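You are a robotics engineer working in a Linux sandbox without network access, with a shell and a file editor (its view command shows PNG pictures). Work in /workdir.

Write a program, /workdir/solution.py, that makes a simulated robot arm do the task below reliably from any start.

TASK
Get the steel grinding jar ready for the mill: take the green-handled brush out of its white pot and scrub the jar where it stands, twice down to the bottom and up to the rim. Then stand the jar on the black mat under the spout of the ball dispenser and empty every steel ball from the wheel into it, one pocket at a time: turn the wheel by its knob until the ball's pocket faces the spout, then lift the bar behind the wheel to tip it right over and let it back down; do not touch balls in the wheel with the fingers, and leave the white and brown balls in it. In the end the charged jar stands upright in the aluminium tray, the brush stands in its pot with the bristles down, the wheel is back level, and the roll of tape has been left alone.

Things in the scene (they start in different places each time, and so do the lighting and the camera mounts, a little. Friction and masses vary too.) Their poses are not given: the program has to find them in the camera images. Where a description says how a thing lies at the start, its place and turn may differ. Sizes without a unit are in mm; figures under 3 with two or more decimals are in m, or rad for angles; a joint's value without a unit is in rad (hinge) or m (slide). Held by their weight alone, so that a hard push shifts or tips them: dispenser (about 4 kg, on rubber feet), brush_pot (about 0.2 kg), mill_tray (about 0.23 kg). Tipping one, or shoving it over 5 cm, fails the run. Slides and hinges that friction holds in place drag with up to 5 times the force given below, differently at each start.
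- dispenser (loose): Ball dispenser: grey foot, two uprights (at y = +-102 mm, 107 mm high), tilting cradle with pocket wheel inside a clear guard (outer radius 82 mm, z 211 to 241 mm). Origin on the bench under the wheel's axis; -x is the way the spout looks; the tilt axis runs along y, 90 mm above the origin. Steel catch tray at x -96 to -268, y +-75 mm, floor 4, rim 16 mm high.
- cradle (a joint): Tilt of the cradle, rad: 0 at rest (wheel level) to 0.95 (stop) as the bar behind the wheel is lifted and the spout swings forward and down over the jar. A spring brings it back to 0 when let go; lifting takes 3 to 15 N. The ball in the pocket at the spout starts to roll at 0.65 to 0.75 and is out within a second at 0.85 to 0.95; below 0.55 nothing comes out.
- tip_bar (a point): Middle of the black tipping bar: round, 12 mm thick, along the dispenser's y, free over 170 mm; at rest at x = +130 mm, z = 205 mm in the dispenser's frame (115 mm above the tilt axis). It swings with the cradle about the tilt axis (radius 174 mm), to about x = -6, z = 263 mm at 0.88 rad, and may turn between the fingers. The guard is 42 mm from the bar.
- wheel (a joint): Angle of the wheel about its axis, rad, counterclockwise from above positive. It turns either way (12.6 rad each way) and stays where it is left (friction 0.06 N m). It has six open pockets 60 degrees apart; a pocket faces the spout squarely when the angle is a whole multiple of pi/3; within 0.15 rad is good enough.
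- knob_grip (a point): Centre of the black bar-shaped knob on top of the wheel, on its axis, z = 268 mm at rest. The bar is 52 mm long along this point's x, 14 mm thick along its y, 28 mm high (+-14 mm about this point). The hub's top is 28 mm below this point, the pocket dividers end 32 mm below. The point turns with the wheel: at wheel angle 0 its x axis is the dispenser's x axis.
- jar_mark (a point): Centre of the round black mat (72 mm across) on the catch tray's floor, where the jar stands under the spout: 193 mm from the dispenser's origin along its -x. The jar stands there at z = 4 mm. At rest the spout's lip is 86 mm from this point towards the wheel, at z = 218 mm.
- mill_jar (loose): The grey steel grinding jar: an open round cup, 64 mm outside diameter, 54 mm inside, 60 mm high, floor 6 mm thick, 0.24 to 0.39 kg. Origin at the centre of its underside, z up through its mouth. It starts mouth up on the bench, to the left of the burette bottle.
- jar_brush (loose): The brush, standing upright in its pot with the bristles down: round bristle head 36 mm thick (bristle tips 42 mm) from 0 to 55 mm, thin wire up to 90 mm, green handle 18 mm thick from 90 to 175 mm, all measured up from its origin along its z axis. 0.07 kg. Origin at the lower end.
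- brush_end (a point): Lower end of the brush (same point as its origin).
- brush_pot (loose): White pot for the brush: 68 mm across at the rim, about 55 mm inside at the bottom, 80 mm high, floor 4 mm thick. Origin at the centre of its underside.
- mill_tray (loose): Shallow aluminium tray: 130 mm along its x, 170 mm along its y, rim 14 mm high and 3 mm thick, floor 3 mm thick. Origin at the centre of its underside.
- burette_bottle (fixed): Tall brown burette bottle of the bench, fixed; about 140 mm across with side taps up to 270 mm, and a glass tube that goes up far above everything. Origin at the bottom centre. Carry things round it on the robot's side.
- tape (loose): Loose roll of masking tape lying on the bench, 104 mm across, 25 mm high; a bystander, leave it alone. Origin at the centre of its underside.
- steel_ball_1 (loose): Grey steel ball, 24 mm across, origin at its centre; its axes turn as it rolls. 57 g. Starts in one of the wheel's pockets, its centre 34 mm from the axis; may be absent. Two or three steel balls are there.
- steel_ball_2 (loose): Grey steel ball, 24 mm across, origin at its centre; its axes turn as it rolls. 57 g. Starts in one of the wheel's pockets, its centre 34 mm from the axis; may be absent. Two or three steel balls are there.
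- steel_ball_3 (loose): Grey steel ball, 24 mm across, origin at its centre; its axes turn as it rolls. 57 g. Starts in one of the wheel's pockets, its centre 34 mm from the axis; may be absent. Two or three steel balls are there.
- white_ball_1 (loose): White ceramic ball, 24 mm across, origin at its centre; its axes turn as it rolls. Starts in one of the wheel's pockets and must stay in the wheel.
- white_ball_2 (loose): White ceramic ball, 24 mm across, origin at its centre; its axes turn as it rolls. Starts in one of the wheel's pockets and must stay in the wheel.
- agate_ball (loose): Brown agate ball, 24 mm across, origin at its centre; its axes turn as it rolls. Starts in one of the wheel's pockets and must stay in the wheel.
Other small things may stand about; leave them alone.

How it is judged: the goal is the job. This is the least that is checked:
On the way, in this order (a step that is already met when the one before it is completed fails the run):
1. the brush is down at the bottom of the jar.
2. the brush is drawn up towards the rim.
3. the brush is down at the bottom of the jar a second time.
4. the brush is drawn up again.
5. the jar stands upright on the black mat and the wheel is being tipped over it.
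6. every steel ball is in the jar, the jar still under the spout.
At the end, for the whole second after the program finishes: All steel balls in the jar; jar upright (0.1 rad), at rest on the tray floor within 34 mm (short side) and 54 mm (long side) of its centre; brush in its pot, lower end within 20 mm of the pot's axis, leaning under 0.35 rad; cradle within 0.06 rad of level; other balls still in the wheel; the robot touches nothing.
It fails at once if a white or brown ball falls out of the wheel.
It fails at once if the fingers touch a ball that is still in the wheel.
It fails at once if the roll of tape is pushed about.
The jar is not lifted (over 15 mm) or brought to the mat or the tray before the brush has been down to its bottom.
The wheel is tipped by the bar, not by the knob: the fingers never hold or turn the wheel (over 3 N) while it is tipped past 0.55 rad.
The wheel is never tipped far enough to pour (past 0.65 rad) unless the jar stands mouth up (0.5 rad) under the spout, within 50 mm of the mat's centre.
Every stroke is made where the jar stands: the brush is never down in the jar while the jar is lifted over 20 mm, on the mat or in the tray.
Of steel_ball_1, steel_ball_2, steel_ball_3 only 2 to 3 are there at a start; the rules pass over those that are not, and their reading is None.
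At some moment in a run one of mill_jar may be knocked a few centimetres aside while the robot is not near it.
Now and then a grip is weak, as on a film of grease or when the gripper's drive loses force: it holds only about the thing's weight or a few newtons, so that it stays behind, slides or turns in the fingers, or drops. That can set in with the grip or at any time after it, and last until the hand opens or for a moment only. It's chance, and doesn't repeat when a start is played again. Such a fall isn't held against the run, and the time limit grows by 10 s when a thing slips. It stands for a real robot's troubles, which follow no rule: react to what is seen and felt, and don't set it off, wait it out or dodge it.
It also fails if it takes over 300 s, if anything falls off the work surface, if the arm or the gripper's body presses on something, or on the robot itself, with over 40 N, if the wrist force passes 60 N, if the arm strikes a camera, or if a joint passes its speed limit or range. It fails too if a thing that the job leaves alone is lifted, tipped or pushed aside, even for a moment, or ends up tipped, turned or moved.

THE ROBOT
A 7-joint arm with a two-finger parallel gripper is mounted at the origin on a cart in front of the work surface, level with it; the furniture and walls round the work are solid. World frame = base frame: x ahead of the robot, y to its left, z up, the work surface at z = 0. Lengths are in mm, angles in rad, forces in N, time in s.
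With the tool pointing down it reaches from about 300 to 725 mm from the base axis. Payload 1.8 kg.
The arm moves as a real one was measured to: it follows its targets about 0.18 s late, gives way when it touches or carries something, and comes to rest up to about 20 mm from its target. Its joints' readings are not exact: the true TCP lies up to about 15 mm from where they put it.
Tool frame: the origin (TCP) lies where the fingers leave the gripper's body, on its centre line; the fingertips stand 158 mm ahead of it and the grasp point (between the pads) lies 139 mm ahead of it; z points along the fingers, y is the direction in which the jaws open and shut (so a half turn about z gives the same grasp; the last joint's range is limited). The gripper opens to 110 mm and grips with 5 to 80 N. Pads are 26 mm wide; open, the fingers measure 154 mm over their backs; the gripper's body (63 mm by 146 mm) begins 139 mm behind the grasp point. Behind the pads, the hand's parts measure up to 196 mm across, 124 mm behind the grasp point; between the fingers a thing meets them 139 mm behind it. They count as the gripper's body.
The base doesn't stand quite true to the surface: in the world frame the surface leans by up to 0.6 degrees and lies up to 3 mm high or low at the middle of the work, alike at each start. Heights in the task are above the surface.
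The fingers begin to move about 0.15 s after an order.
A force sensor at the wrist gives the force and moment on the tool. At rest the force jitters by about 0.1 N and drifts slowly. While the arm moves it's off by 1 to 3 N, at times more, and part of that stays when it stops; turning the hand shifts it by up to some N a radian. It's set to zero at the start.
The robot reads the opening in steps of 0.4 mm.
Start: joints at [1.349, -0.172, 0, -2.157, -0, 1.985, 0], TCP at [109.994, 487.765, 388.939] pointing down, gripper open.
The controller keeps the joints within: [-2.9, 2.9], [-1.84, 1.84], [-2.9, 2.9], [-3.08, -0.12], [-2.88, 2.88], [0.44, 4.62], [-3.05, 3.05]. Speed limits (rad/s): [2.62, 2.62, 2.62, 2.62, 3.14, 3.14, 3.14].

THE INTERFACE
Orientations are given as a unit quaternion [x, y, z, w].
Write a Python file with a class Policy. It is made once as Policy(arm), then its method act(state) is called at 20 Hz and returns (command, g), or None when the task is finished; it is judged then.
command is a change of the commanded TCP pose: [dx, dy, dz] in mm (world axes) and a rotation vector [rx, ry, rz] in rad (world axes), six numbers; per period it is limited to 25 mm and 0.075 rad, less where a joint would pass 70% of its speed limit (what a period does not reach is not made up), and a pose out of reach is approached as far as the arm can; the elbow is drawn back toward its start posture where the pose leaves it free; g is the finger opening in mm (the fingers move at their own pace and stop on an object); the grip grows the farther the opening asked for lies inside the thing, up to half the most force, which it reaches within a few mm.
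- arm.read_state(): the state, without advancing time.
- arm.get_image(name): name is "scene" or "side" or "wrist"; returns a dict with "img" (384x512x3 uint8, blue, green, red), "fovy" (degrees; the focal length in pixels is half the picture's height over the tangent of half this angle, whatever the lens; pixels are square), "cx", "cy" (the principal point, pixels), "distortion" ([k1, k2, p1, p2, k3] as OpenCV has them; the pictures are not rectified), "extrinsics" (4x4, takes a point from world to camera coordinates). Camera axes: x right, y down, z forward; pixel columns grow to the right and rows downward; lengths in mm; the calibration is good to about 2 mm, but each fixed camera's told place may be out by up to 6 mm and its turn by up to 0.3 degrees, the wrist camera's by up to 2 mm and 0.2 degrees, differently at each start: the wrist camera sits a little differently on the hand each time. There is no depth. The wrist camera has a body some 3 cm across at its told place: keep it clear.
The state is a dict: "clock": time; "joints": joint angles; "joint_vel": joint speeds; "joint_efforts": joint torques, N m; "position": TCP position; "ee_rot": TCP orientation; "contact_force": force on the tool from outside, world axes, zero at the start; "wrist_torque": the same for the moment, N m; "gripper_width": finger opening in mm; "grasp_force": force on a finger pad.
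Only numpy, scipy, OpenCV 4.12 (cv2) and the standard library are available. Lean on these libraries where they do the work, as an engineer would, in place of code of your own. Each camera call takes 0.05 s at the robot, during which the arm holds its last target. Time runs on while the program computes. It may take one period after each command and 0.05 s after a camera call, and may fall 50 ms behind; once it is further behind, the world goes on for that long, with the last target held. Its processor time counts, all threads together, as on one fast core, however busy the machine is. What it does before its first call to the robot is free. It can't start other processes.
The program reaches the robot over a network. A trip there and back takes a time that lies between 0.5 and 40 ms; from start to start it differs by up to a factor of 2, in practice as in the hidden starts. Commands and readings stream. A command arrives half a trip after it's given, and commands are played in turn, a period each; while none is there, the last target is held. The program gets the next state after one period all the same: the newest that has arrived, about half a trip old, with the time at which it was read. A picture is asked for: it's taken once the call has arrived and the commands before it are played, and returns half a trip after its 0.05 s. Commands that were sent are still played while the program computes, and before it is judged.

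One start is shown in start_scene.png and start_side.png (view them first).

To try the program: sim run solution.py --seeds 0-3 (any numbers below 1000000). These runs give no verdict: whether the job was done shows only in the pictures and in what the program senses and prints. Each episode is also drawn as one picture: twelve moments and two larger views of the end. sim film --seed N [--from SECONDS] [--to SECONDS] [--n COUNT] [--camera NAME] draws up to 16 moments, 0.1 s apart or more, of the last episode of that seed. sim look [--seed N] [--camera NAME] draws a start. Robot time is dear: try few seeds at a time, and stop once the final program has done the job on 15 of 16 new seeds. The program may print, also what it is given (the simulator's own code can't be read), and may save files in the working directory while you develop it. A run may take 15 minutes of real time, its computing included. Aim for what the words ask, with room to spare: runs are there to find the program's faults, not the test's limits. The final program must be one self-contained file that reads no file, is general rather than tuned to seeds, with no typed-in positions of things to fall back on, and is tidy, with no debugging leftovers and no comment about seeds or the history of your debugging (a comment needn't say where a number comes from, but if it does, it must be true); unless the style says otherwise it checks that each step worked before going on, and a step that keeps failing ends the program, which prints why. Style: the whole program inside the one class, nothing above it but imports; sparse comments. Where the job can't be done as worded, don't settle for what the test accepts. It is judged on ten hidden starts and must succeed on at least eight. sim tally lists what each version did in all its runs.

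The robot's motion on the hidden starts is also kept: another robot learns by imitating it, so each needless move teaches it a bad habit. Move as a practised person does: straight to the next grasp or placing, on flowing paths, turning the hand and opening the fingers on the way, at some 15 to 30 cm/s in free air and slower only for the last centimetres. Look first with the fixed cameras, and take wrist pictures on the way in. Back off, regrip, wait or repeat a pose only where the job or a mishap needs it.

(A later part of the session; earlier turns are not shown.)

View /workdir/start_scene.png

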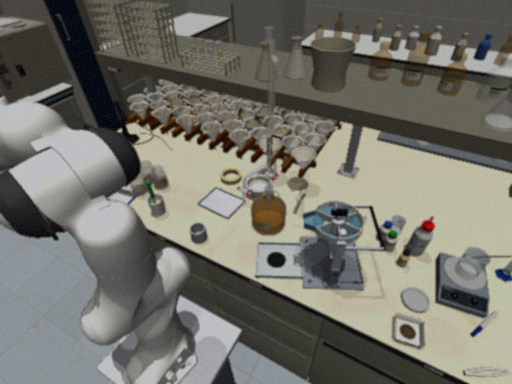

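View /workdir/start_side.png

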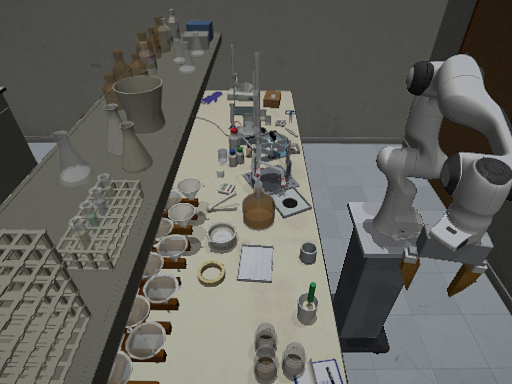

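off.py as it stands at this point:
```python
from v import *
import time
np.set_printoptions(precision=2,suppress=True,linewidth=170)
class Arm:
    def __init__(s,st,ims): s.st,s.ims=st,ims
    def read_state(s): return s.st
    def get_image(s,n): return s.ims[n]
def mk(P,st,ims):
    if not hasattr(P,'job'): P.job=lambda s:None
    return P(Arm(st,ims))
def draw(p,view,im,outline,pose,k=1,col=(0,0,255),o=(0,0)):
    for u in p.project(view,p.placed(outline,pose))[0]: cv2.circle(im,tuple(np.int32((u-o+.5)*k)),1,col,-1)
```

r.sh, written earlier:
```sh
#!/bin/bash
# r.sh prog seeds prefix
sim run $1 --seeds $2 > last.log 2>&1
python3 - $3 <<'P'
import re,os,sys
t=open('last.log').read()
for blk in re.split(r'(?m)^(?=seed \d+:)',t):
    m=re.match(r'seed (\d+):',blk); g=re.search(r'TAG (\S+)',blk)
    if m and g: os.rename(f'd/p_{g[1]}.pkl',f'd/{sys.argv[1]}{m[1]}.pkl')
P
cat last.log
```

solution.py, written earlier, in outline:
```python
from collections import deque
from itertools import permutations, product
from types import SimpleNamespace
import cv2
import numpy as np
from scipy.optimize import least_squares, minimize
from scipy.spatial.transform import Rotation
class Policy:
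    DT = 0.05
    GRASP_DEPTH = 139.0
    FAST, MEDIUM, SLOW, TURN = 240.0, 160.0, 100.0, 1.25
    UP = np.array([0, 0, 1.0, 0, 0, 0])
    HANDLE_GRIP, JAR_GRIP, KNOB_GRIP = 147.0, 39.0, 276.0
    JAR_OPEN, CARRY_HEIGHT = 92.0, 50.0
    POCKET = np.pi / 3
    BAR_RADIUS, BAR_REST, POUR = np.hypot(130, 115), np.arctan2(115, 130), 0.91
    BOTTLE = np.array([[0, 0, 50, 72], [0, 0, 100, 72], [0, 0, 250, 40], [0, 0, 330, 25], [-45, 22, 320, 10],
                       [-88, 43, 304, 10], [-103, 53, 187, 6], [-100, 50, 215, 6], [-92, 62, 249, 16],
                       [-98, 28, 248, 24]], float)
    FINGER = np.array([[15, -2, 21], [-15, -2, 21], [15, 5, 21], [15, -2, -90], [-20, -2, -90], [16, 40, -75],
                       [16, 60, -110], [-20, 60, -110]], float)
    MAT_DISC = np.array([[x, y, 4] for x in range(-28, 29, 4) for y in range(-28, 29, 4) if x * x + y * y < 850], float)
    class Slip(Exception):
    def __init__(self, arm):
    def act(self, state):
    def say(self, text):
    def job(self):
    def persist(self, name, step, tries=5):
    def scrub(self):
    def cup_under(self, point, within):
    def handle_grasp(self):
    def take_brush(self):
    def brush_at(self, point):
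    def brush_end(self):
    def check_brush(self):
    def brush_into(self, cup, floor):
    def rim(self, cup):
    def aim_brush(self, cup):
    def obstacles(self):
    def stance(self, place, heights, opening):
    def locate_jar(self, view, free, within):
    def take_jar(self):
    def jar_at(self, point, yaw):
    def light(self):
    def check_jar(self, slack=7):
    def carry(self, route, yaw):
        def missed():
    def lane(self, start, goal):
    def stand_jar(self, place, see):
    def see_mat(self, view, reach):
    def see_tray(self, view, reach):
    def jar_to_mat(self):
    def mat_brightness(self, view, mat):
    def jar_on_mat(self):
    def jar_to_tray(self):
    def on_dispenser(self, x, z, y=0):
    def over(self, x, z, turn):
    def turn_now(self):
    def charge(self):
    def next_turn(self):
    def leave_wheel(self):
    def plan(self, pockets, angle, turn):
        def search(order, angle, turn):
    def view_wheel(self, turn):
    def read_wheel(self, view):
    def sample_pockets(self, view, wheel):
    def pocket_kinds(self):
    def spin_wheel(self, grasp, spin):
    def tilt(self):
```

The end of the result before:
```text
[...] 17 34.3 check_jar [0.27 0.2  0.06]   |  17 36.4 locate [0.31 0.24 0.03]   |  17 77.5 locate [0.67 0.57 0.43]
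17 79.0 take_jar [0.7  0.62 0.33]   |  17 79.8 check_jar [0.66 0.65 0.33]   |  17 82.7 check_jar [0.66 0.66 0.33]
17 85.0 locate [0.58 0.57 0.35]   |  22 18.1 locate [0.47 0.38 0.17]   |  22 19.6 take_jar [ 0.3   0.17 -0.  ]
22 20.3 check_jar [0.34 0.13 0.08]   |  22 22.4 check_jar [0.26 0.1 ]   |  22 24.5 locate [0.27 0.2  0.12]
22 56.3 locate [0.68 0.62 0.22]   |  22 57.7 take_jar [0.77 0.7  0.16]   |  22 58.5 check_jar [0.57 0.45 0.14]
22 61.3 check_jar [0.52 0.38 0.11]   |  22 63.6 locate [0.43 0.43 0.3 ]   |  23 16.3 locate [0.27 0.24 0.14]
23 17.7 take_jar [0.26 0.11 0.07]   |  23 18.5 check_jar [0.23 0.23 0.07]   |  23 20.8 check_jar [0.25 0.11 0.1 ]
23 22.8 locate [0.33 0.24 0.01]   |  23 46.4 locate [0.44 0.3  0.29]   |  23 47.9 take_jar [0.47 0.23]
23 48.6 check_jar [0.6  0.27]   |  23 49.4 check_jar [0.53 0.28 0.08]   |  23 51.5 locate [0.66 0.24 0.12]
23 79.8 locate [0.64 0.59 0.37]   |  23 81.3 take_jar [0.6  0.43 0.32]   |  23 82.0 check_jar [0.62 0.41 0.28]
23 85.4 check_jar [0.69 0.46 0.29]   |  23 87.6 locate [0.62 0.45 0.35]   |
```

```bash
cd /workdir && cat > inj_miss.py <<'E'

class Policy(Policy):
    _once=True
    def stand_jar(s,place,see):
        if not s._once: return (yield from super().stand_jar(place,see))
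        s._once=False;a=(s.dispenser[0]*37)%(2*np.pi);d=np.r_[36*s.heading(a+s.mat[3]),0];print('INJECT dir',a)
        def see2(view,reach):
            if reach>20: see(view,reach);place[:]+=d
            else: place[:]-=d
        yield from super().stand_jar(place,see2)
        return np.zeros(2)
    def jar_on_mat(s):
        return True if not s.pours.any() else super().jar_on_mat()
E
cat > go.sh <<'E'
#!/bin/bash
cat solution.py $2 wrap.py > dev.py; sed -i 's/^_P=Policy/_P=Policy; np.set_printoptions(precision=2,suppress=True)/' dev.py
./r.sh dev.py $1 c
E
./go.sh 40-43 inj_miss.py | grep -v -e greys -e "DBG grip " -e "DBG wheel" -e stance -e "DBG bar" -e "DBG near"
```

```text
seed 40: stopped at 51.89 s: the force at the wrist passed 60 N (51.89 s, 0.1 s of it while the program computed)
  peaks (forces smoothed over 0.04 s; joint_speed as a share of its limit): {'wrist_N': 60.46, 'joint_speed': 0.41}
  printed:
      2.3 s  DBG pot [12.78 -6.5   0.8   0.  ] 0.65
      2.3 s  DBG brush [-2.2   0.72  4.07] [-0.01 -0.01  1.  ]
      3.8 s  DBG gripped (array([  5.18,  -0.83, 148.17]), array([-0.02, -0.01, -1.  ])) 4.7
      4.5 s  DBG in hand [  5.74  -1.04 147.57] [-0.02 -0.01 -1.  ] slid -0.6
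      5.9 s  DBG in hand [  4.12  -1.16 151.25] [-0.01 -0.01 -1.  ] slid 3.0
      5.9 s  DBG jar [-9.74 -8.01  0.    0.  ] 0.30
      7.8 s  DBG touched True at 0.0 lateral [ 2.7  -0.15]
      8.6 s  DBG in hand [  4.21  -1.17 151.18] [-0.01 -0.01 -1.  ] slid 3.0
      9.9 s  DBG touched True at 0.3 lateral [ 0.39 -0.09]
     10.4 s  DBG in hand [  4.19  -1.27 151.03] [-0.01 -0.01 -1.  ] slid 2.8
     11.8 s  DBG in hand [  4.23  -1.26 151.22] [-0.01 -0.01 -1.  ] slid 3.0
     13.5 s  DBG touched True at 0.6 lateral [0.97 0.17]
     14.3 s  DBG brush back [ 0.06 -0.25  4.19] [ 0.01 -0.02  1.  ]
     15.7 s  DBG jar [-0.17  1.88 -2.43  0.  ] 0.77
     17.2 s  DBG gripped [-3.25  2.69  2.33  0.  ] 0.56
     17.9 s  DBG jar in hand [-0.11 -0.2   0.11  0.  ] 0.55 0.56 -3.4
    INJECT dir 1.2045078779719205
     19.9 s  DBG jar in hand [-0.24  0.06 -0.8   0.  ] 0.50 0.50 -1.8
     19.9 s  DBG mat [ -6. -20.   0.   0.] edge 0.000 rim 0.44
     21.3 s  DBG down True [ 3.6  -1.01  1.73 -0.    0.   -0.  ]
     22.2 s  DBG jar [ 0.67 -0.71  2.8   0.  ] 0.72
     22.2 s  DBG stands [15.83 37.15]
     24.0 s  pockets: white, steel, steel, unseen, white, steel
     32.3 s  DBG tilt 0.925
     37.2 s  pockets: white, empty, steel, agate, white, steel
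     40.6 s  DBG on mat [0.8  0.25]
     40.6 s  the jar has been moved off the mat
     45.2 s  DBG jar [-17.24  33.03   0.     0.  ] 0.68
     46.3 s  DBG jar [ 5.45  6.92 -5.29  0.  ] 0.74
     48.6 s  standing the jar on the mat: the fingers closed to 92 mm on a thing of 64 mm
     49.5 s  DBG jar [0.87 3.03 3.48 0.  ] 0.70
     51.7 s  standing the jar on the mat: the fingers closed to 92 mm on a thing of 64 mm
seed 41: ran (1.52 s, 0.07 s of it while the program computed)
  peaks (forces smoothed over 0.04 s; joint_speed as a share of its limit): {'wrist_N': 0.05, 'joint_speed': 0.0}
  printed:
      0.0 s  giving up: no standing brush is to be seen
    TAG 24896387_3028
seed 42: ran (82.71 s, 0.1 s of it while the program computed)
  peaks (forces smoothed over 0.04 s; joint_speed as a share of its limit): {'wrist_N': 16.96, 'joint_speed': 0.43}
  printed:
      2.0 s  DBG pot [14.02 -5.5  -5.1   0.  ] 0.62
      2.0 s  DBG brush [-3.35  3.14  4.08] [-0.   -0.03  1.  ]
      3.5 s  DBG gripped (array([  7.08,  -0.15, 148.38]), array([-0.04, -0.01, -1.  ])) 2.9
      4.2 s  DBG in hand [  7.2   -1.28 147.58] [-0.04 -0.   -1.  ] slid -0.8
      5.6 s  DBG in hand [  7.16  -1.17 147.37] [-0.04 -0.   -1.  ] slid -1.0
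      5.6 s  DBG jar [-7.36  1.02  0.    0.  ] 0.37
      7.1 s  DBG touched True at -1.1 lateral [ 2.78 -2.1 ]
      8.0 s  DBG in hand [  7.26  -1.41 145.96] [-0.04 -0.   -1.  ] slid -2.4
      9.2 s  DBG touched True at 0.3 lateral [-0.26 -0.05]
      9.8 s  DBG in hand [  7.09  -1.65 145.74] [-0.04 -0.   -1.  ] slid -2.7
     11.0 s  DBG in hand [  7.33  -1.59 145.9 ] [-0.04 -0.   -1.  ] slid -2.5
     13.0 s  DBG touched True at 0.8 lateral [0.4  0.46]
     13.7 s  DBG brush back [0.84 0.9  4.26] [ 0.   -0.05  1.  ]
     15.1 s  DBG jar [-0.19 -3.46  7.97  0.  ] 0.79
     16.5 s  DBG gripped [-2.37  1.06 -0.06  0.  ] 0.58
     17.2 s  DBG jar in hand [-0.23 -0.82 -0.68  0.  ] 0.58 0.58 -4.1
    INJECT dir 2.6719312572595513
     19.8 s  DBG jar in hand [-0.   -0.26 -1.21  0.  ] 0.47 0.47 -3.0
     19.8 s  DBG mat [-1. -7.  0.  0.] edge 0.197 rim 0.49
     21.4 s  DBG down True [-0.02 -0.    0.68 -0.    0.   -0.01]
     22.2 s  DBG jar [ 2.51 -0.87  0.54  0.  ] 0.78
     22.2 s  DBG stands [-30.21  18.14]
     24.3 s  pockets: steel, steel, agate, unseen, white, steel
     32.8 s  DBG tilt 0.932
     36.2 s  pockets: steel, empty, agate, unseen, white, steel
     39.4 s  DBG on mat [0.52 0.86]
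     39.4 s  the jar has been moved off the mat
     40.5 s  DBG jar [-55.09 -23.68   0.     0.  ] 0.71
     41.8 s  DBG jar [ 2.25  3.35 -2.94  0.  ] 0.73
     43.3 s  DBG gripped [0.26 2.29 3.75 0.  ] 0.53
     44.0 s  DBG jar in hand [ 0.58 -0.01 -0.3   0.  ] 0.52 0.52 -3.9
     44.8 s  DBG jar in hand [-0.2  -0.02 -0.39  0.  ] 0.48 0.48 -2.7
     44.8 s  DBG mat [-2. -1.  0.  0.] edge 0.127 rim 0.45
     46.1 s  DBG down True [-0.06  0.18 -2.92 -0.   -0.   -0.  ]
     46.9 s  DBG jar [ 0.69 -0.84  0.8   0.  ] 0.75
     46.9 s  DBG mat [1. 1. 0. 0.] edge 0.212 rim 0.45
     46.9 s  DBG stands [ 1.32 -1.08]
     49.5 s  pockets: steel, empty, agate, white, white, steel
     49.5 s  DBG on mat [0.   0.04]
     53.2 s  DBG on mat [0.   0.04]
     55.0 s  DBG tilt 0.932
     59.0 s  pockets: unseen, empty, agate, white, white, steel
     62.4 s  DBG on mat [0.   0.03]
     66.0 s  DBG on mat [0.   0.03]
     67.8 s  DBG tilt 0.929
     71.3 s  pockets: empty, empty, agate, white, white, empty
     73.1 s  DBG jar [-0.   -1.09 -4.39  0.  ] 0.66
     74.6 s  DBG gripped [-1.23  1.95  3.89  0.  ] 0.49
     75.4 s  DBG jar in hand [ 0.08  0.04 -0.28  0.  ] 0.47 0.47 -5.3
     78.6 s  DBG jar in hand [-0.47  0.48  2.04  0.  ] 0.57 0.57 -4.5
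     78.6 s  DBG tray [11.22 -7.92  0.   -0.01] 0.63
     80.0 s  DBG down True [ 0.14  0.44 -1.49 -0.   -0.   -0.  ]
     80.9 s  DBG jar [ 1.62  0.02 -0.29  0.  ] 0.84
     80.9 s  DBG tray [-0.09  0.16  0.    0.  ] 0.71
     80.9 s  DBG stands [1.82 0.44]
     81.4 s  finished
    TAG 25039574_3029
seed 43: ran (85.98 s, 0.1 s of it while the program computed)
  peaks (forces smoothed over 0.04 s; joint_speed as a share of its limit): {'wrist_N': 10.58, 'joint_speed': 0.46}
  printed:
      2.0 s  DBG pot [15.5   0.25  2.23  0.  ] 0.52
      2.0 s  DBG brush [ 0.64 -0.38  4.05] [-0.01 -0.01  1.  ]
      3.5 s  DBG gripped (array([  3.88,  -0.3 , 148.9 ]), array([-0.02, -0.  , -1.  ])) 4.1
      4.2 s  DBG in hand [  3.96  -0.74 148.41] [-0.02  0.   -1.  ] slid -0.5
      6.1 s  DBG in hand [  5.63  -0.48 152.26] [-0.03 -0.   -1.  ] slid 3.4
      6.1 s  DBG jar [ -9.3 -10.9   0.    0. ] 0.32
      8.1 s  DBG touched True at -1.2 lateral [ 2.92 -1.45]
      8.9 s  DBG in hand [  5.55  -0.65 152.33] [-0.03  0.   -1.  ] slid 3.5
     10.2 s  DBG touched True at -1.4 lateral [0.91 0.08]
     10.7 s  DBG in hand [  5.82  -0.69 152.34] [-0.03  0.   -1.  ] slid 3.5
     12.6 s  DBG in hand [  5.85  -0.69 152.32] [-0.03  0.   -1.  ] slid 3.5
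     14.3 s  DBG touched True at -0.6 lateral [ 1.23 -0.73]
     15.1 s  DBG brush back [ 2.71 -1.94  4.14] [-0.01 -0.01  1.  ]
     17.0 s  DBG jar [ 0.    0.9  -1.45  0.  ] 0.81
     18.5 s  DBG gripped [-2.51  2.31  1.73  0.  ] 0.58
     19.2 s  DBG jar in hand [-0.08 -0.43  0.12  0.  ] 0.57 0.57 -3.9
    INJECT dir 5.895144602317998
     21.4 s  DBG jar in hand [ 0.5   0.12 -3.68  0.  ] 0.55 0.55 -2.4
     21.4 s  DBG mat [ -4. -15.   0.   0.] edge 0.123 rim 0.39
     23.0 s  DBG down True [ 3.43 -0.27  2.54  0.   -0.   -0.  ]
     23.9 s  DBG jar [ 0.98 -2.16  0.53  0.  ] 0.75
     23.9 s  DBG stands [ 37.63 -11.02]
     25.7 s  pockets: steel, white, empty, unseen, steel, agate
     31.4 s  DBG tilt 0.929
     35.6 s  pockets: unseen, white, empty, white, steel, agate
     39.8 s  DBG on mat [0.58 0.45]
     39.8 s  the jar has been moved off the mat
     41.0 s  DBG jar [-3.76 -4.79  0.    0.  ] 0.70
     42.1 s  DBG jar [ 4.86  2.85 -6.02  0.  ] 0.76
     43.8 s  DBG gripped [-1.54  2.89  4.93  0.  ] 0.49
     44.5 s  DBG jar in hand [ 0.48 -0.05 -0.07  0.  ] 0.51 0.51 -3.6
     45.2 s  DBG jar in hand [ 1.71 -1.   -0.85  0.  ] 0.50 0.50 -2.3
     45.2 s  DBG mat [0. 2. 0. 0.] edge 0.286 rim 0.33
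     46.0 s  DBG down True [ 1.76  0.81 19.53 -0.   -0.01 -0.02]
     46.9 s  DBG jar [ 0.02 -4.86  8.07  0.  ] 0.42
     46.9 s  DBG mat [-3.  2.  0.  0.] edge 0.148 rim 0.22
     46.9 s  DBG stands [7.64 1.12]
     49.5 s  pockets: unseen, white, empty, white, steel, agate
     49.5 s  DBG on mat [0.19 0.96]
     49.5 s  the jar has been moved off the mat
     51.2 s  DBG jar [-1.99  0.53  0.    0.  ] 0.52
     52.2 s  DBG jar [-53.35  -3.81 -16.29   0.  ] 0.42
     52.6 s  DBG jar [-0.67 -2.56 -8.85  0.  ] 0.37
     54.1 s  DBG gripped [ 5.79 -4.21  0.38  0.  ] 0.26
     54.9 s  DBG jar in hand [1.15 0.28 1.23 0.  ] 0.23 0.27 -3.1
     55.6 s  DBG jar in hand [ 0.   -1.53 -0.51  0.  ] 0.27 0.30 -3.0
     55.6 s  DBG mat [-5.  3.  0.  0.] edge 0.075 rim 0.24
     57.0 s  DBG down True [ 1.72 -0.4  -6.64 -0.   -0.   -0.  ]
     57.9 s  DBG jar [ 0.7  14.68  1.38  0.  ] 0.74
     57.9 s  DBG mat [ 5. -8.  0.  0.] edge 0.100 rim 0.43
     57.9 s  DBG stands [-20.59   8.91]
     57.9 s  standing the jar on the mat: the jar is not in the middle of the mat
     58.2 s  DBG jar [-0.3  -1.47 -4.05  0.  ] 0.76
     59.8 s  DBG gripped [-0.45  2.1   3.3   0.  ] 0.56
     60.5 s  DBG jar in hand [-0.05  0.08 -0.16  0.  ] 0.55 0.55 -4.0
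     61.2 s  DBG jar in hand [ 0.55  0.09 -0.32  0.  ] 0.55 0.55 -3.2
     61.2 s  DBG mat [-1.  2.  0.  0.] edge 0.000 rim 0.39
     62.6 s  DBG down True [ 2.24 -1.44 -2.33 -0.   -0.   -0.  ]
     63.5 s  DBG jar [ 0.37 -1.15  1.59  0.  ] 0.77
     63.5 s  DBG mat [ 2. -1.  0.  0.] edge 0.272 rim 0.41
     63.5 s  DBG stands [ 1.69 -0.27]
     66.1 s  pockets: unseen, white, empty, white, steel, agate
     66.1 s  DBG on mat [0.03 0.06]
     69.5 s  DBG on mat [0.07 0.05]
     71.2 s  DBG tilt 0.934
     74.7 s  pockets: empty, white, empty, white, empty, agate
     76.5 s  DBG jar [-3.81  2.47  1.64  0.  ] 0.72
     77.9 s  DBG gripped [-0.4   0.43 -1.66  0.  ] 0.52
     78.7 s  DBG jar in hand [ 0.93 -0.28 -1.82  0.  ] 0.52 0.52 -4.2
     81.7 s  DBG jar in hand [ 0.53 -0.52 -1.2   0.  ] 0.57 0.57 -2.9
     81.7 s  DBG tray [ 15.38 -17.84   0.     0.  ] 0.52
     83.3 s  DBG down True [ 2.05  0.79 -4.59 -0.   -0.   -0.  ]
     84.2 s  DBG jar [ 1.49 -0.34  0.95  0.  ] 0.83
     84.2 s  DBG tray [ 0.37 -0.52  0.   -0.  ] 0.72
     84.2 s  DBG stands [2.97 1.48]
     84.7 s  finished
    TAG 25075737_3030
seed 40 drawn, picture: /workdir/pics/film_80_40.png
seed 42 drawn, picture: /workdir/pics/film_80_42.png
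seed 43 drawn, picture: /workdir/pics/film_80_43.png
4 run
```

```bash
cd /workdir && python3 - <<'E'
import pickle,cv2,numpy as np
log,ims=pickle.load(open('d/c41.pkl','rb'))
cv2.imwrite('w.png',cv2.resize(np.hstack([x[3]['img'] for x in ims]),None,fx=1.3,fy=1.3))
E
sim film --seed 40 --from 39 --to 51.8 --n 16 --camera wrist
```

View /workdir/w.png

View /workdir/pics/film_80_40.png

```text
picture: /workdir/pics/part_2_40.png
```

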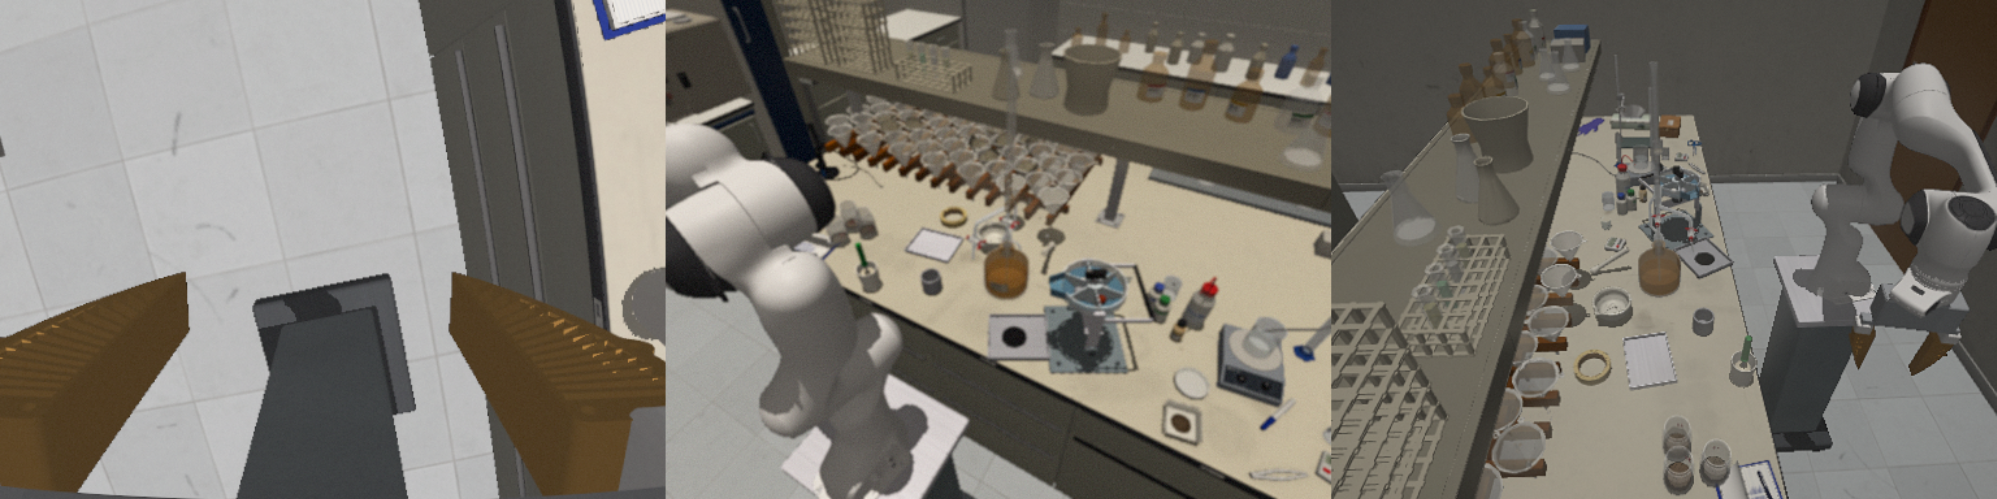

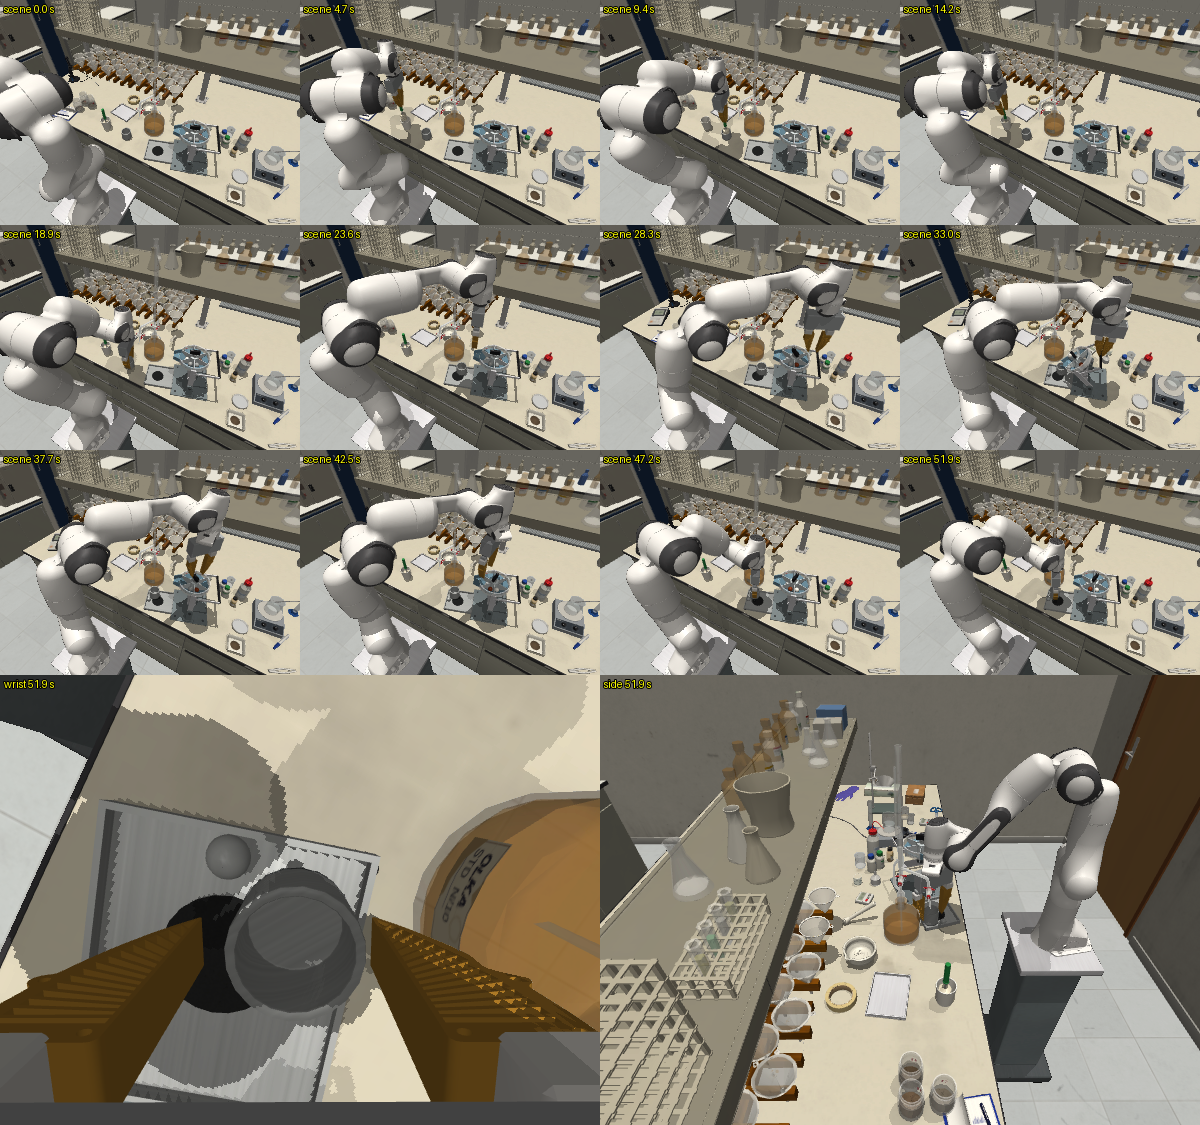

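```bash
cd /workdir && grep -A200 "seed 40" last.log | grep -e stance -e "DBG grip " | head -12; sim film --seed 40 --from 45.5 --to 51.8 --n 8 --camera side; python3 - <<'E'
import pickle,cv2,numpy as np
log,ims=pickle.load(open('d/c41.pkl','rb'))
i=ims[2][3]['img'];print(i[262:280:3,316:324].reshape(6,-1))
E
cat kin.py | head -40; cat geo.py | head -60
```

View /workdir/pics/part_2_40.png

```text
      0.0 s  DBG stance [1.88 0.  ] wanted 1.88 gap 41
      3.8 s  DBG grip 15.1 40
     14.3 s  DBG stance [1.88 0.  ] wanted 1.88 gap 20
     17.2 s  DBG grip 60.5 40
     25.5 s  DBG grip 11.3 40
     30.0 s  DBG grip 6.0 40
     38.7 s  DBG grip 11.3 40
     45.2 s  DBG stance [1.98 0.  ] wanted 1.88 gap 20
     48.6 s  DBG grip 91.9 16
     48.6 s  DBG stance [2.08 0.  ] wanted 1.88 gap 11
     51.7 s  DBG grip 91.9 17
     51.7 s  DBG stance [2.08 0.  ] wanted 1.88 gap 12
picture: /workdir/pics/part_3_40.png
[[137 151 159 118 134 133  68  80  72  67  82  71  66  81  70  68  84  71
   61  75  66  54  62  58]
 [142 156 162  80  96  86  65  79  70  68  81  72  67  83  72  66  82  70
   57  74  61 146 147 146]
 [121 136 137  67  81  71  65  80  71  66  81  70  68  84  71  65  80  69
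   97 110 110  59  64  65]
 [ 67  81  73  66  82  71  68  84  73  64  81  70  63  80  67  69  84  73
  172 183 188  97 103 106]
 [ 67  80  71  69  83  71  67  81  70  65  81  71  63  78  69 105 109 114
  106 110 113 100 106 108]
 [ 70  96  72  78 112  77  76 109  75  70  97  71  79  93  84 103 107 110
  101 106 110  99 105 107]]
import numpy as np
DH=[(0,333,0),(0,0,-1),(0,316,1),(82.5,0,1),(-82.5,384,-1),(0,0,1),(88,0,1)]
def frames(q):
    T=np.eye(4);o=[]
    for (a,d,s),t in zip(DH,q):
        ca,sa=1-abs(s),s;c,n=np.cos(t),np.sin(t)
        T=T@np.array([[c,-n,0,a],[n*ca,c*ca,-sa,-sa*d],[n*sa,c*sa,ca,ca*d],[0,0,0,1]]);o.append(T)
    return np.array(o)
def jac(q,p):
    F=frames(q);z=F[:,:3,2];return np.vstack([np.cross(z,p-F[:,:3,3]).T,z.T])
from v import *
def rect(c,pose,z,x0,x1,y0,y1,s):
    X,Y=np.meshgrid(np.arange(x0,x1,1/s),np.arange(y1,y0,-1/s))
    P=R.from_euler('z',pose[3]).apply(np.stack([X,Y,X*0+z],-1).reshape(-1,3))+pose[:3]
    uv=proj(c,P).astype(np.float32).reshape(*X.shape,2);im=cv2.remap(c['img'],uv[...,0],uv[...,1],cv2.INTER_CUBIC)
    for x in range(x0,x1,10):
        for y in range(y0,y1,10): cv2.circle(im,(int((x-x0)*s),int((y1-y)*s)),2 if x%50==0 and y%50==0 else 0,(0,0,255),-1)
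    return im
```

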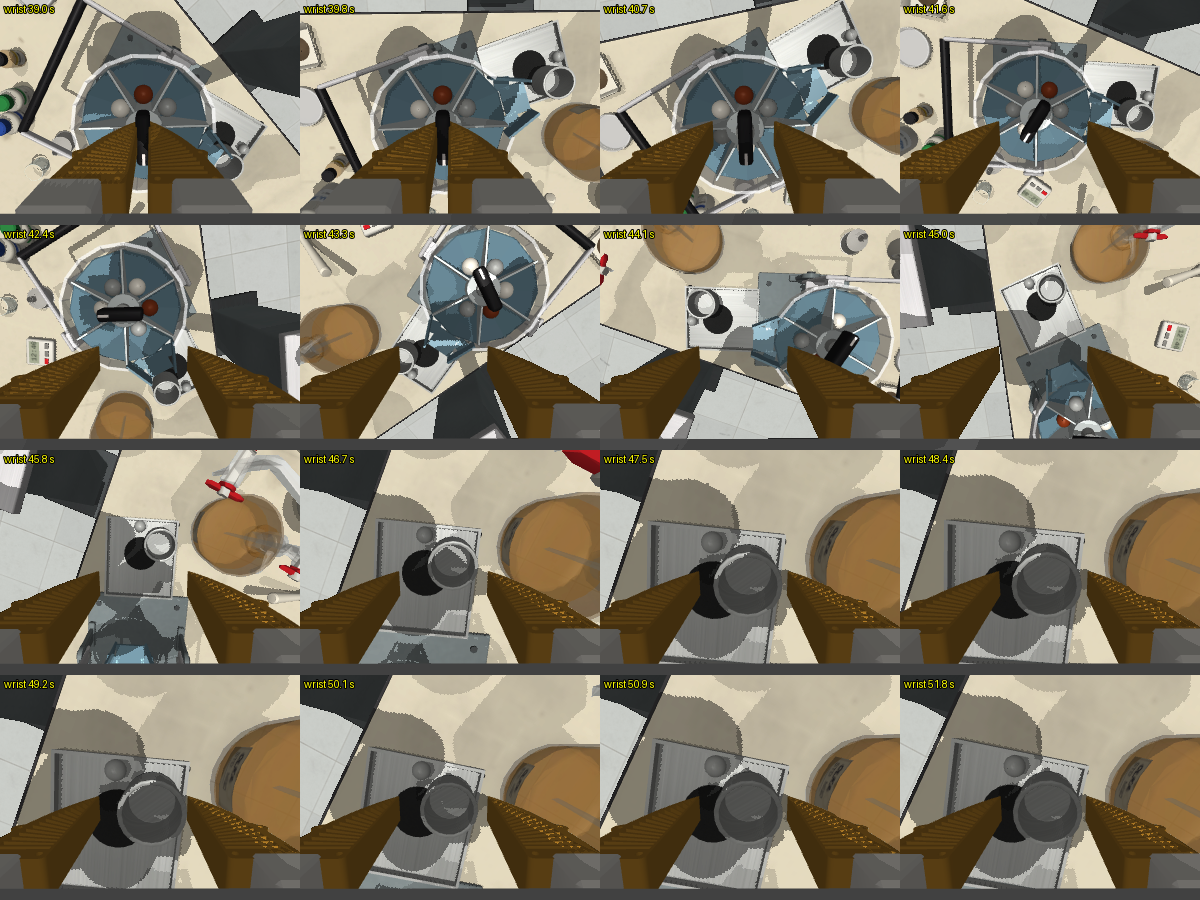

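View /workdir/pics/part_3_40.png

```bash
cd /workdir && sim film --seed 40 --from 48.0 --to 48.1 --n 1 --camera side;  sim film --seed 40 --from 48.0 --to 48.1 --n 1 --camera scene; python3 -c "
import cv2,numpy as np
a=cv2.imread('pics/part_4_40.png');b=cv2.imread('pics/part_5_40.png');print(a.shape,b.shape)"; sim film --help
```

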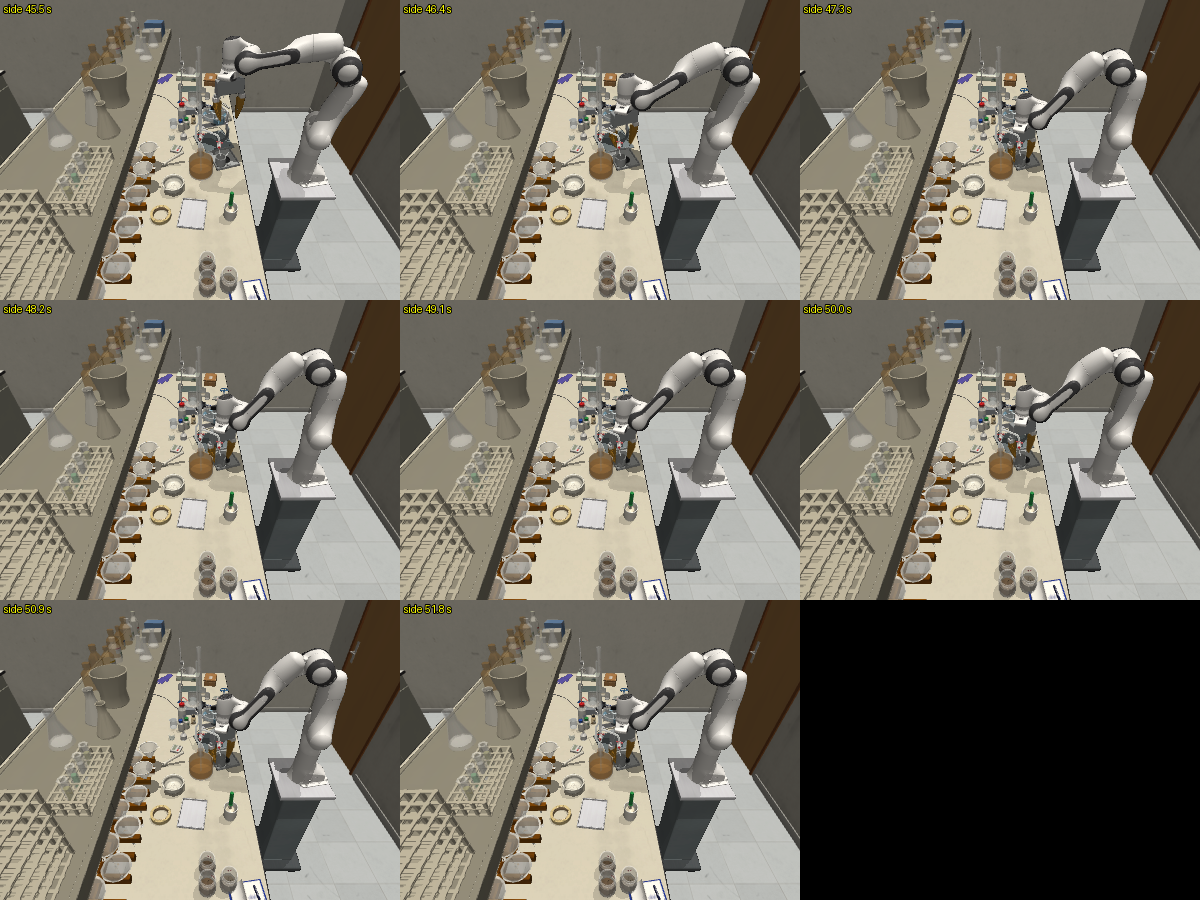

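```text
picture: /workdir/pics/part_4_40.png
picture: /workdir/pics/part_5_40.png
(450, 1200, 3) (450, 1200, 3)
usage: sim film [-h] [--seed SEED] [--from START] [--to STOP] [--n N]
                [--camera CAMERA]

options:
  -h, --help       show this help message and exit
  --seed SEED
  --from START
  --to STOP
  --n N
  --camera CAMERA
```

```bash
cd /workdir && sim film --seed 40 --from 45.9 --to 47.4 --n 16 --camera wrist; python3 -c "
import cv2,numpy as np
a=cv2.imread('pics/part_4_40.png');b=cv2.imread('pics/part_5_40.png')
cv2.imwrite('w.png',np.hstack([cv2.resize(a[120:300,240:420],(800,800),interpolation=cv2.INTER_CUBIC),cv2.resize(b[160:340,250:430],(800,800),interpolation=cv2.INTER_CUBIC)]))"
```

View /workdir/w.png

View /workdir/pics/part_6_40.png

```text
picture: /workdir/pics/part_6_40.png
```

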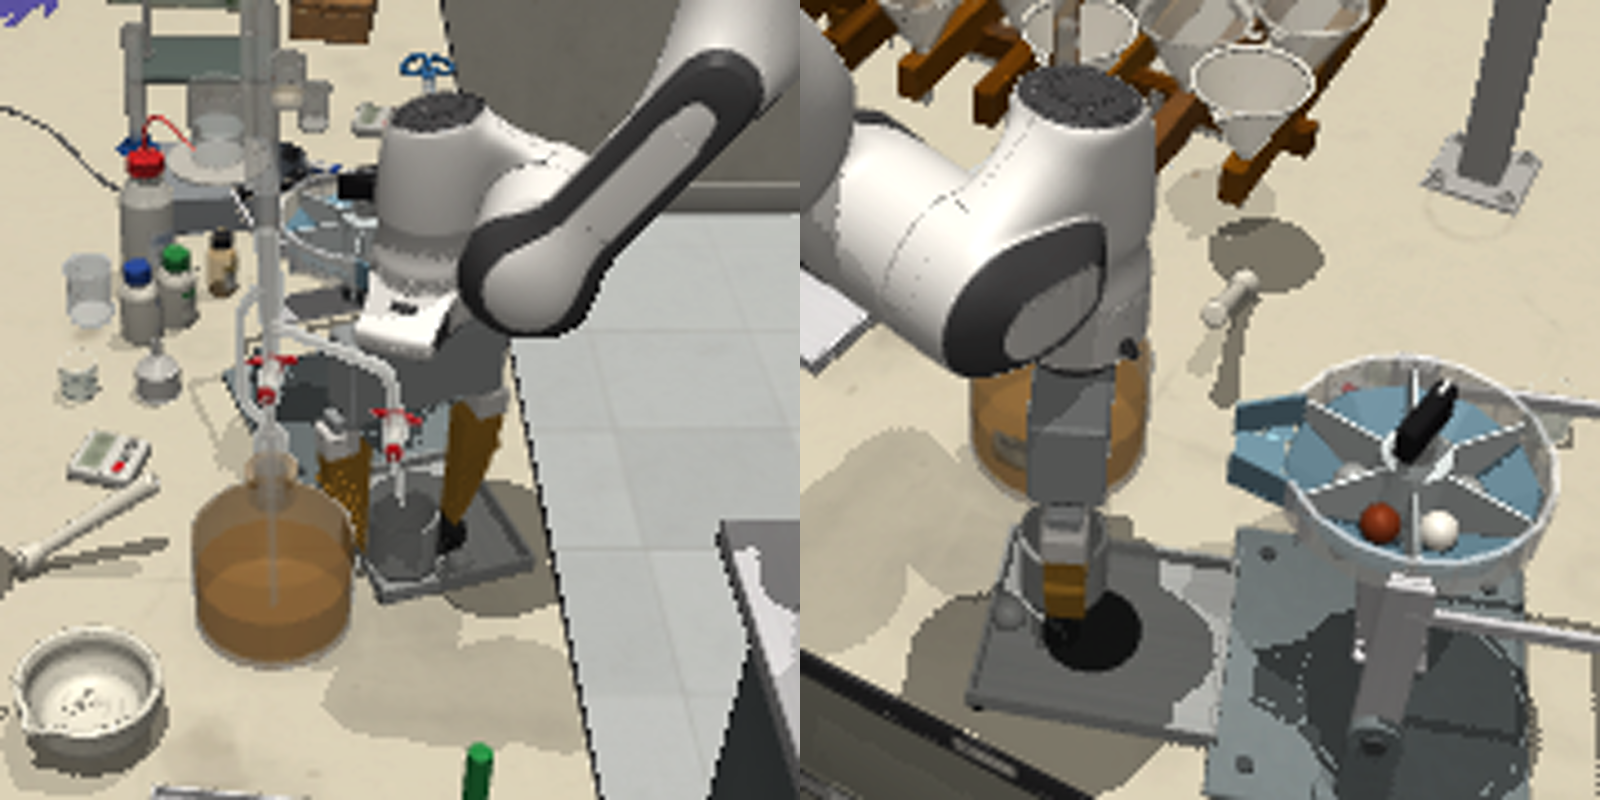

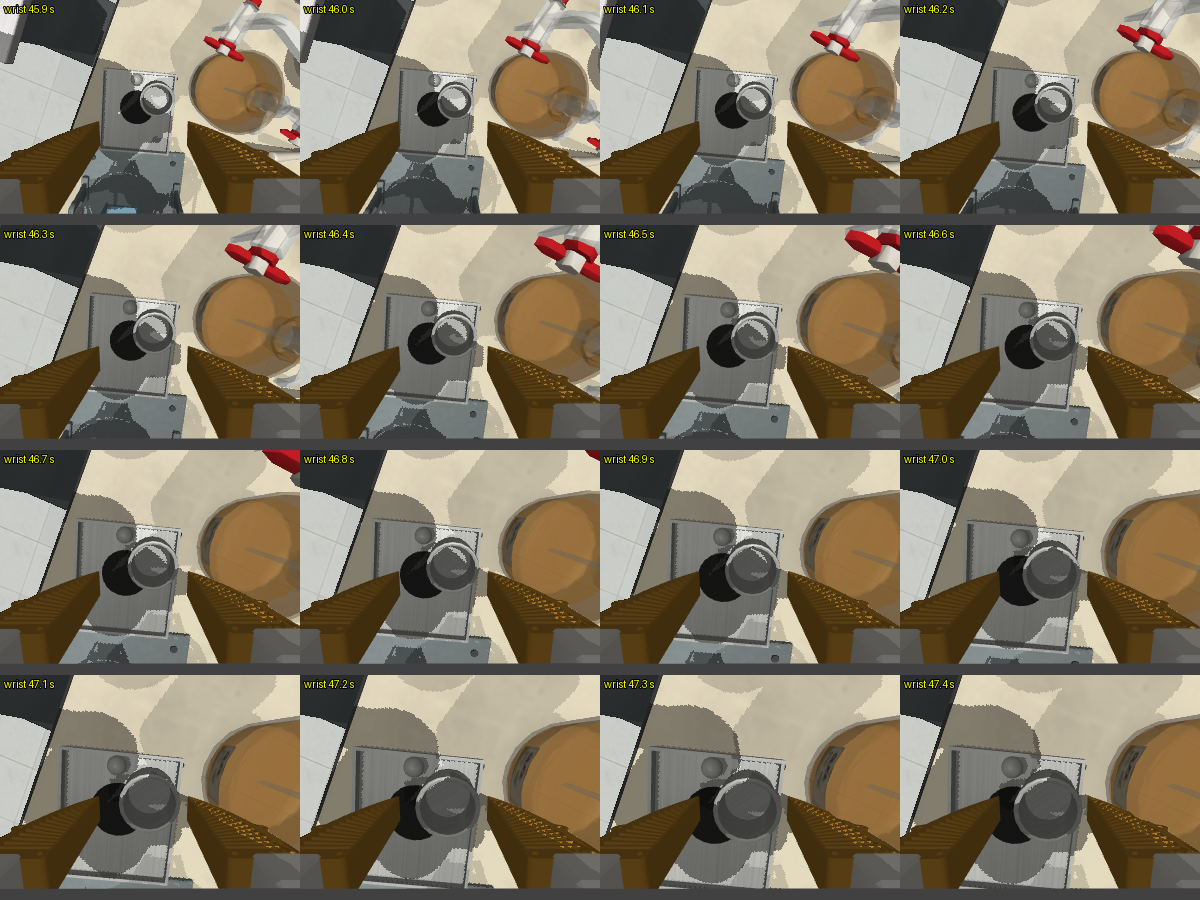

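```bash
cd /workdir && python3 - <<'E'
import pickle,cv2,numpy as np
o=[]
for s,ts in ((42,(40.5,41.8,46.9,73.1)),(43,(41,42.1,46.9,76.5))):
    log,ims=pickle.load(open(f'd/c{s}.pkl','rb'))
    o.append(np.hstack([min((x for x in ims if x[1]=='wrist'),key=lambda x:abs(x[2]['clock']-t))[3]['img'] for t in ts]))
cv2.imwrite('w.png',np.vstack(o))
E
cat > t12.py <<'E'
from off import *
from solution import Policy
for s in range(24):
    p=mk(Policy,*L(s));p.survey();print(s,(p.bottle-p.mat)[:2],'%.0f'%np.linalg.norm((p.bottle-p.mat)[:2]),'yaw %.2f'%(p.dispenser[3]+np.pi),'jar',(p.jar-p.bottle)[:2],'pot',p.pot[:2],'tray',(p.tray-p.bottle)[:2],p.bottle[:2])
E
python3 t12.py
```

View /workdir/w.png

```text
0 [143.11 193.81] 241 yaw 1.60 jar [-161.33  249.52] pot [360.4  303.52] tray [-47.21 416.39] [580.79 -26.46]
1 [195.26 104.37] 221 yaw 2.07 jar [-181.88  241.98] pot [432.59 438.64] tray [ 41.13 389.8 ] [582.83 -32.68]
2 [179.94 128.85] 221 yaw 1.88 jar [-155.61  103.57] pot [422.12 333.43] tray [ -2.03 369.  ] [585.82 -21.67]
3 [202.96 133.71] 243 yaw 2.01 jar [-77.21 204.04] pot [372.14 371.95] tray [ 25.35 378.9 ] [582.18 -33.94]
4 [125.94 176.79] 217 yaw 1.66 jar [-144.85  186.72] pot [407.72 418.28] tray [ 27.81 389.19] [580.55 -25.55]
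5 [154.7 100.9] 185 yaw 1.94 jar [-189.22  214.67] pot [399.44 377.3 ] tray [ -6.72 378.27] [583.76 -32.24]
6 [170.37 127.78] 213 yaw 1.95 jar [-181.8   182.21] pot [415.79 378.09] tray [ 19.8  421.28] [585.17 -27.26]
7 [164.65  99.58] 192 yaw 1.91 jar [-176.79  203.78] pot [403.67 355.74] tray [ 45.7  371.87] [581.54 -28.17]
8 [194.89  97.89] 218 yaw 2.06 jar [-140.77  198.52] pot [385.44 297.03] tray [ 26.38 318.94] [584.47 -37.29]
9 [175.59 143.43] 227 yaw 2.05 jar [-97.26 104.6 ] pot [376.67 316.02] tray [ 25.9 329.2] [583.99 -21.32]
10 [140.41 133.19] 194 yaw 1.89 jar [-155.17  114.01] pot [432.17 374.34] tray [ 34.47 358.17] [585.51 -23.95]
11 [184.81 113.41] 217 yaw 1.86 jar [-146.15  120.03] pot [406.12 388.87] tray [-18.46 245.66] [582.68 -33.58]
12 [178.5   93.97] 202 yaw 1.91 jar [-197.34  287.25] pot [439.5  484.23] tray [  7.71 385.83] [583.52 -33.37]
13 [149.53  97.52] 179 yaw 1.93 jar [-170.44  165.61] pot [389.78 312.58] tray [  4.85 417.67] [580.47 -32.29]
14 [179.9  133.68] 224 yaw 2.06 jar [-142.07   52.53] pot [456.06 381.04] tray [-12.87 318.93] [584.95 -27.58]
15 [141.29 105.39] 176 yaw 1.96 jar [-106.01  201.4 ] pot [359.29 353.06] tray [ 54.24 341.64] [580.16 -31.67]
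16 [170.75 117.67] 207 yaw 1.93 jar [-143.75  214.14] pot [396.36 333.74] tray [ 25.   341.84] [585.4  -32.37]
17 [154.35 128.78] 201 yaw 1.95 jar [-203.07  251.22] pot [421.73 334.74] tray [  2.33 228.09] [582.28 -34.13]
18 [148.95 131.02] 198 yaw 1.88 jar [-103.79  142.5 ] pot [416.66 278.35] tray [-10.93 334.04] [583.35 -27.68]
19 [156.75 135.93] 207 yaw 1.83 jar [-159.17  270.81] pot [395.3  347.78] tray [ 31.39 342.28] [582.39 -28.26]
20 [196.73 126.54] 234 yaw 2.00 jar [-128.57  108.59] pot [403.42 325.91] tray [ -9.32 376.89] [590.5  -31.52]
21 [141.35 110.2 ] 179 yaw 1.89 jar [-162.36  214.99] pot [371.21 311.81] tray [-32.74 291.67] [582.72 -26.19]
22 [194.49 139.2 ] 239 yaw 2.00 jar [-161.06  159.71] pot [391.45 478.08] tray [-23.77 228.52] [576.27 -31.58]
23 [154.54 108.15] 189 yaw 1.88 jar [-144.03  244.04] pot [389.18 446.21] tray [ 22.29 399.95] [583.23 -30.52]
```

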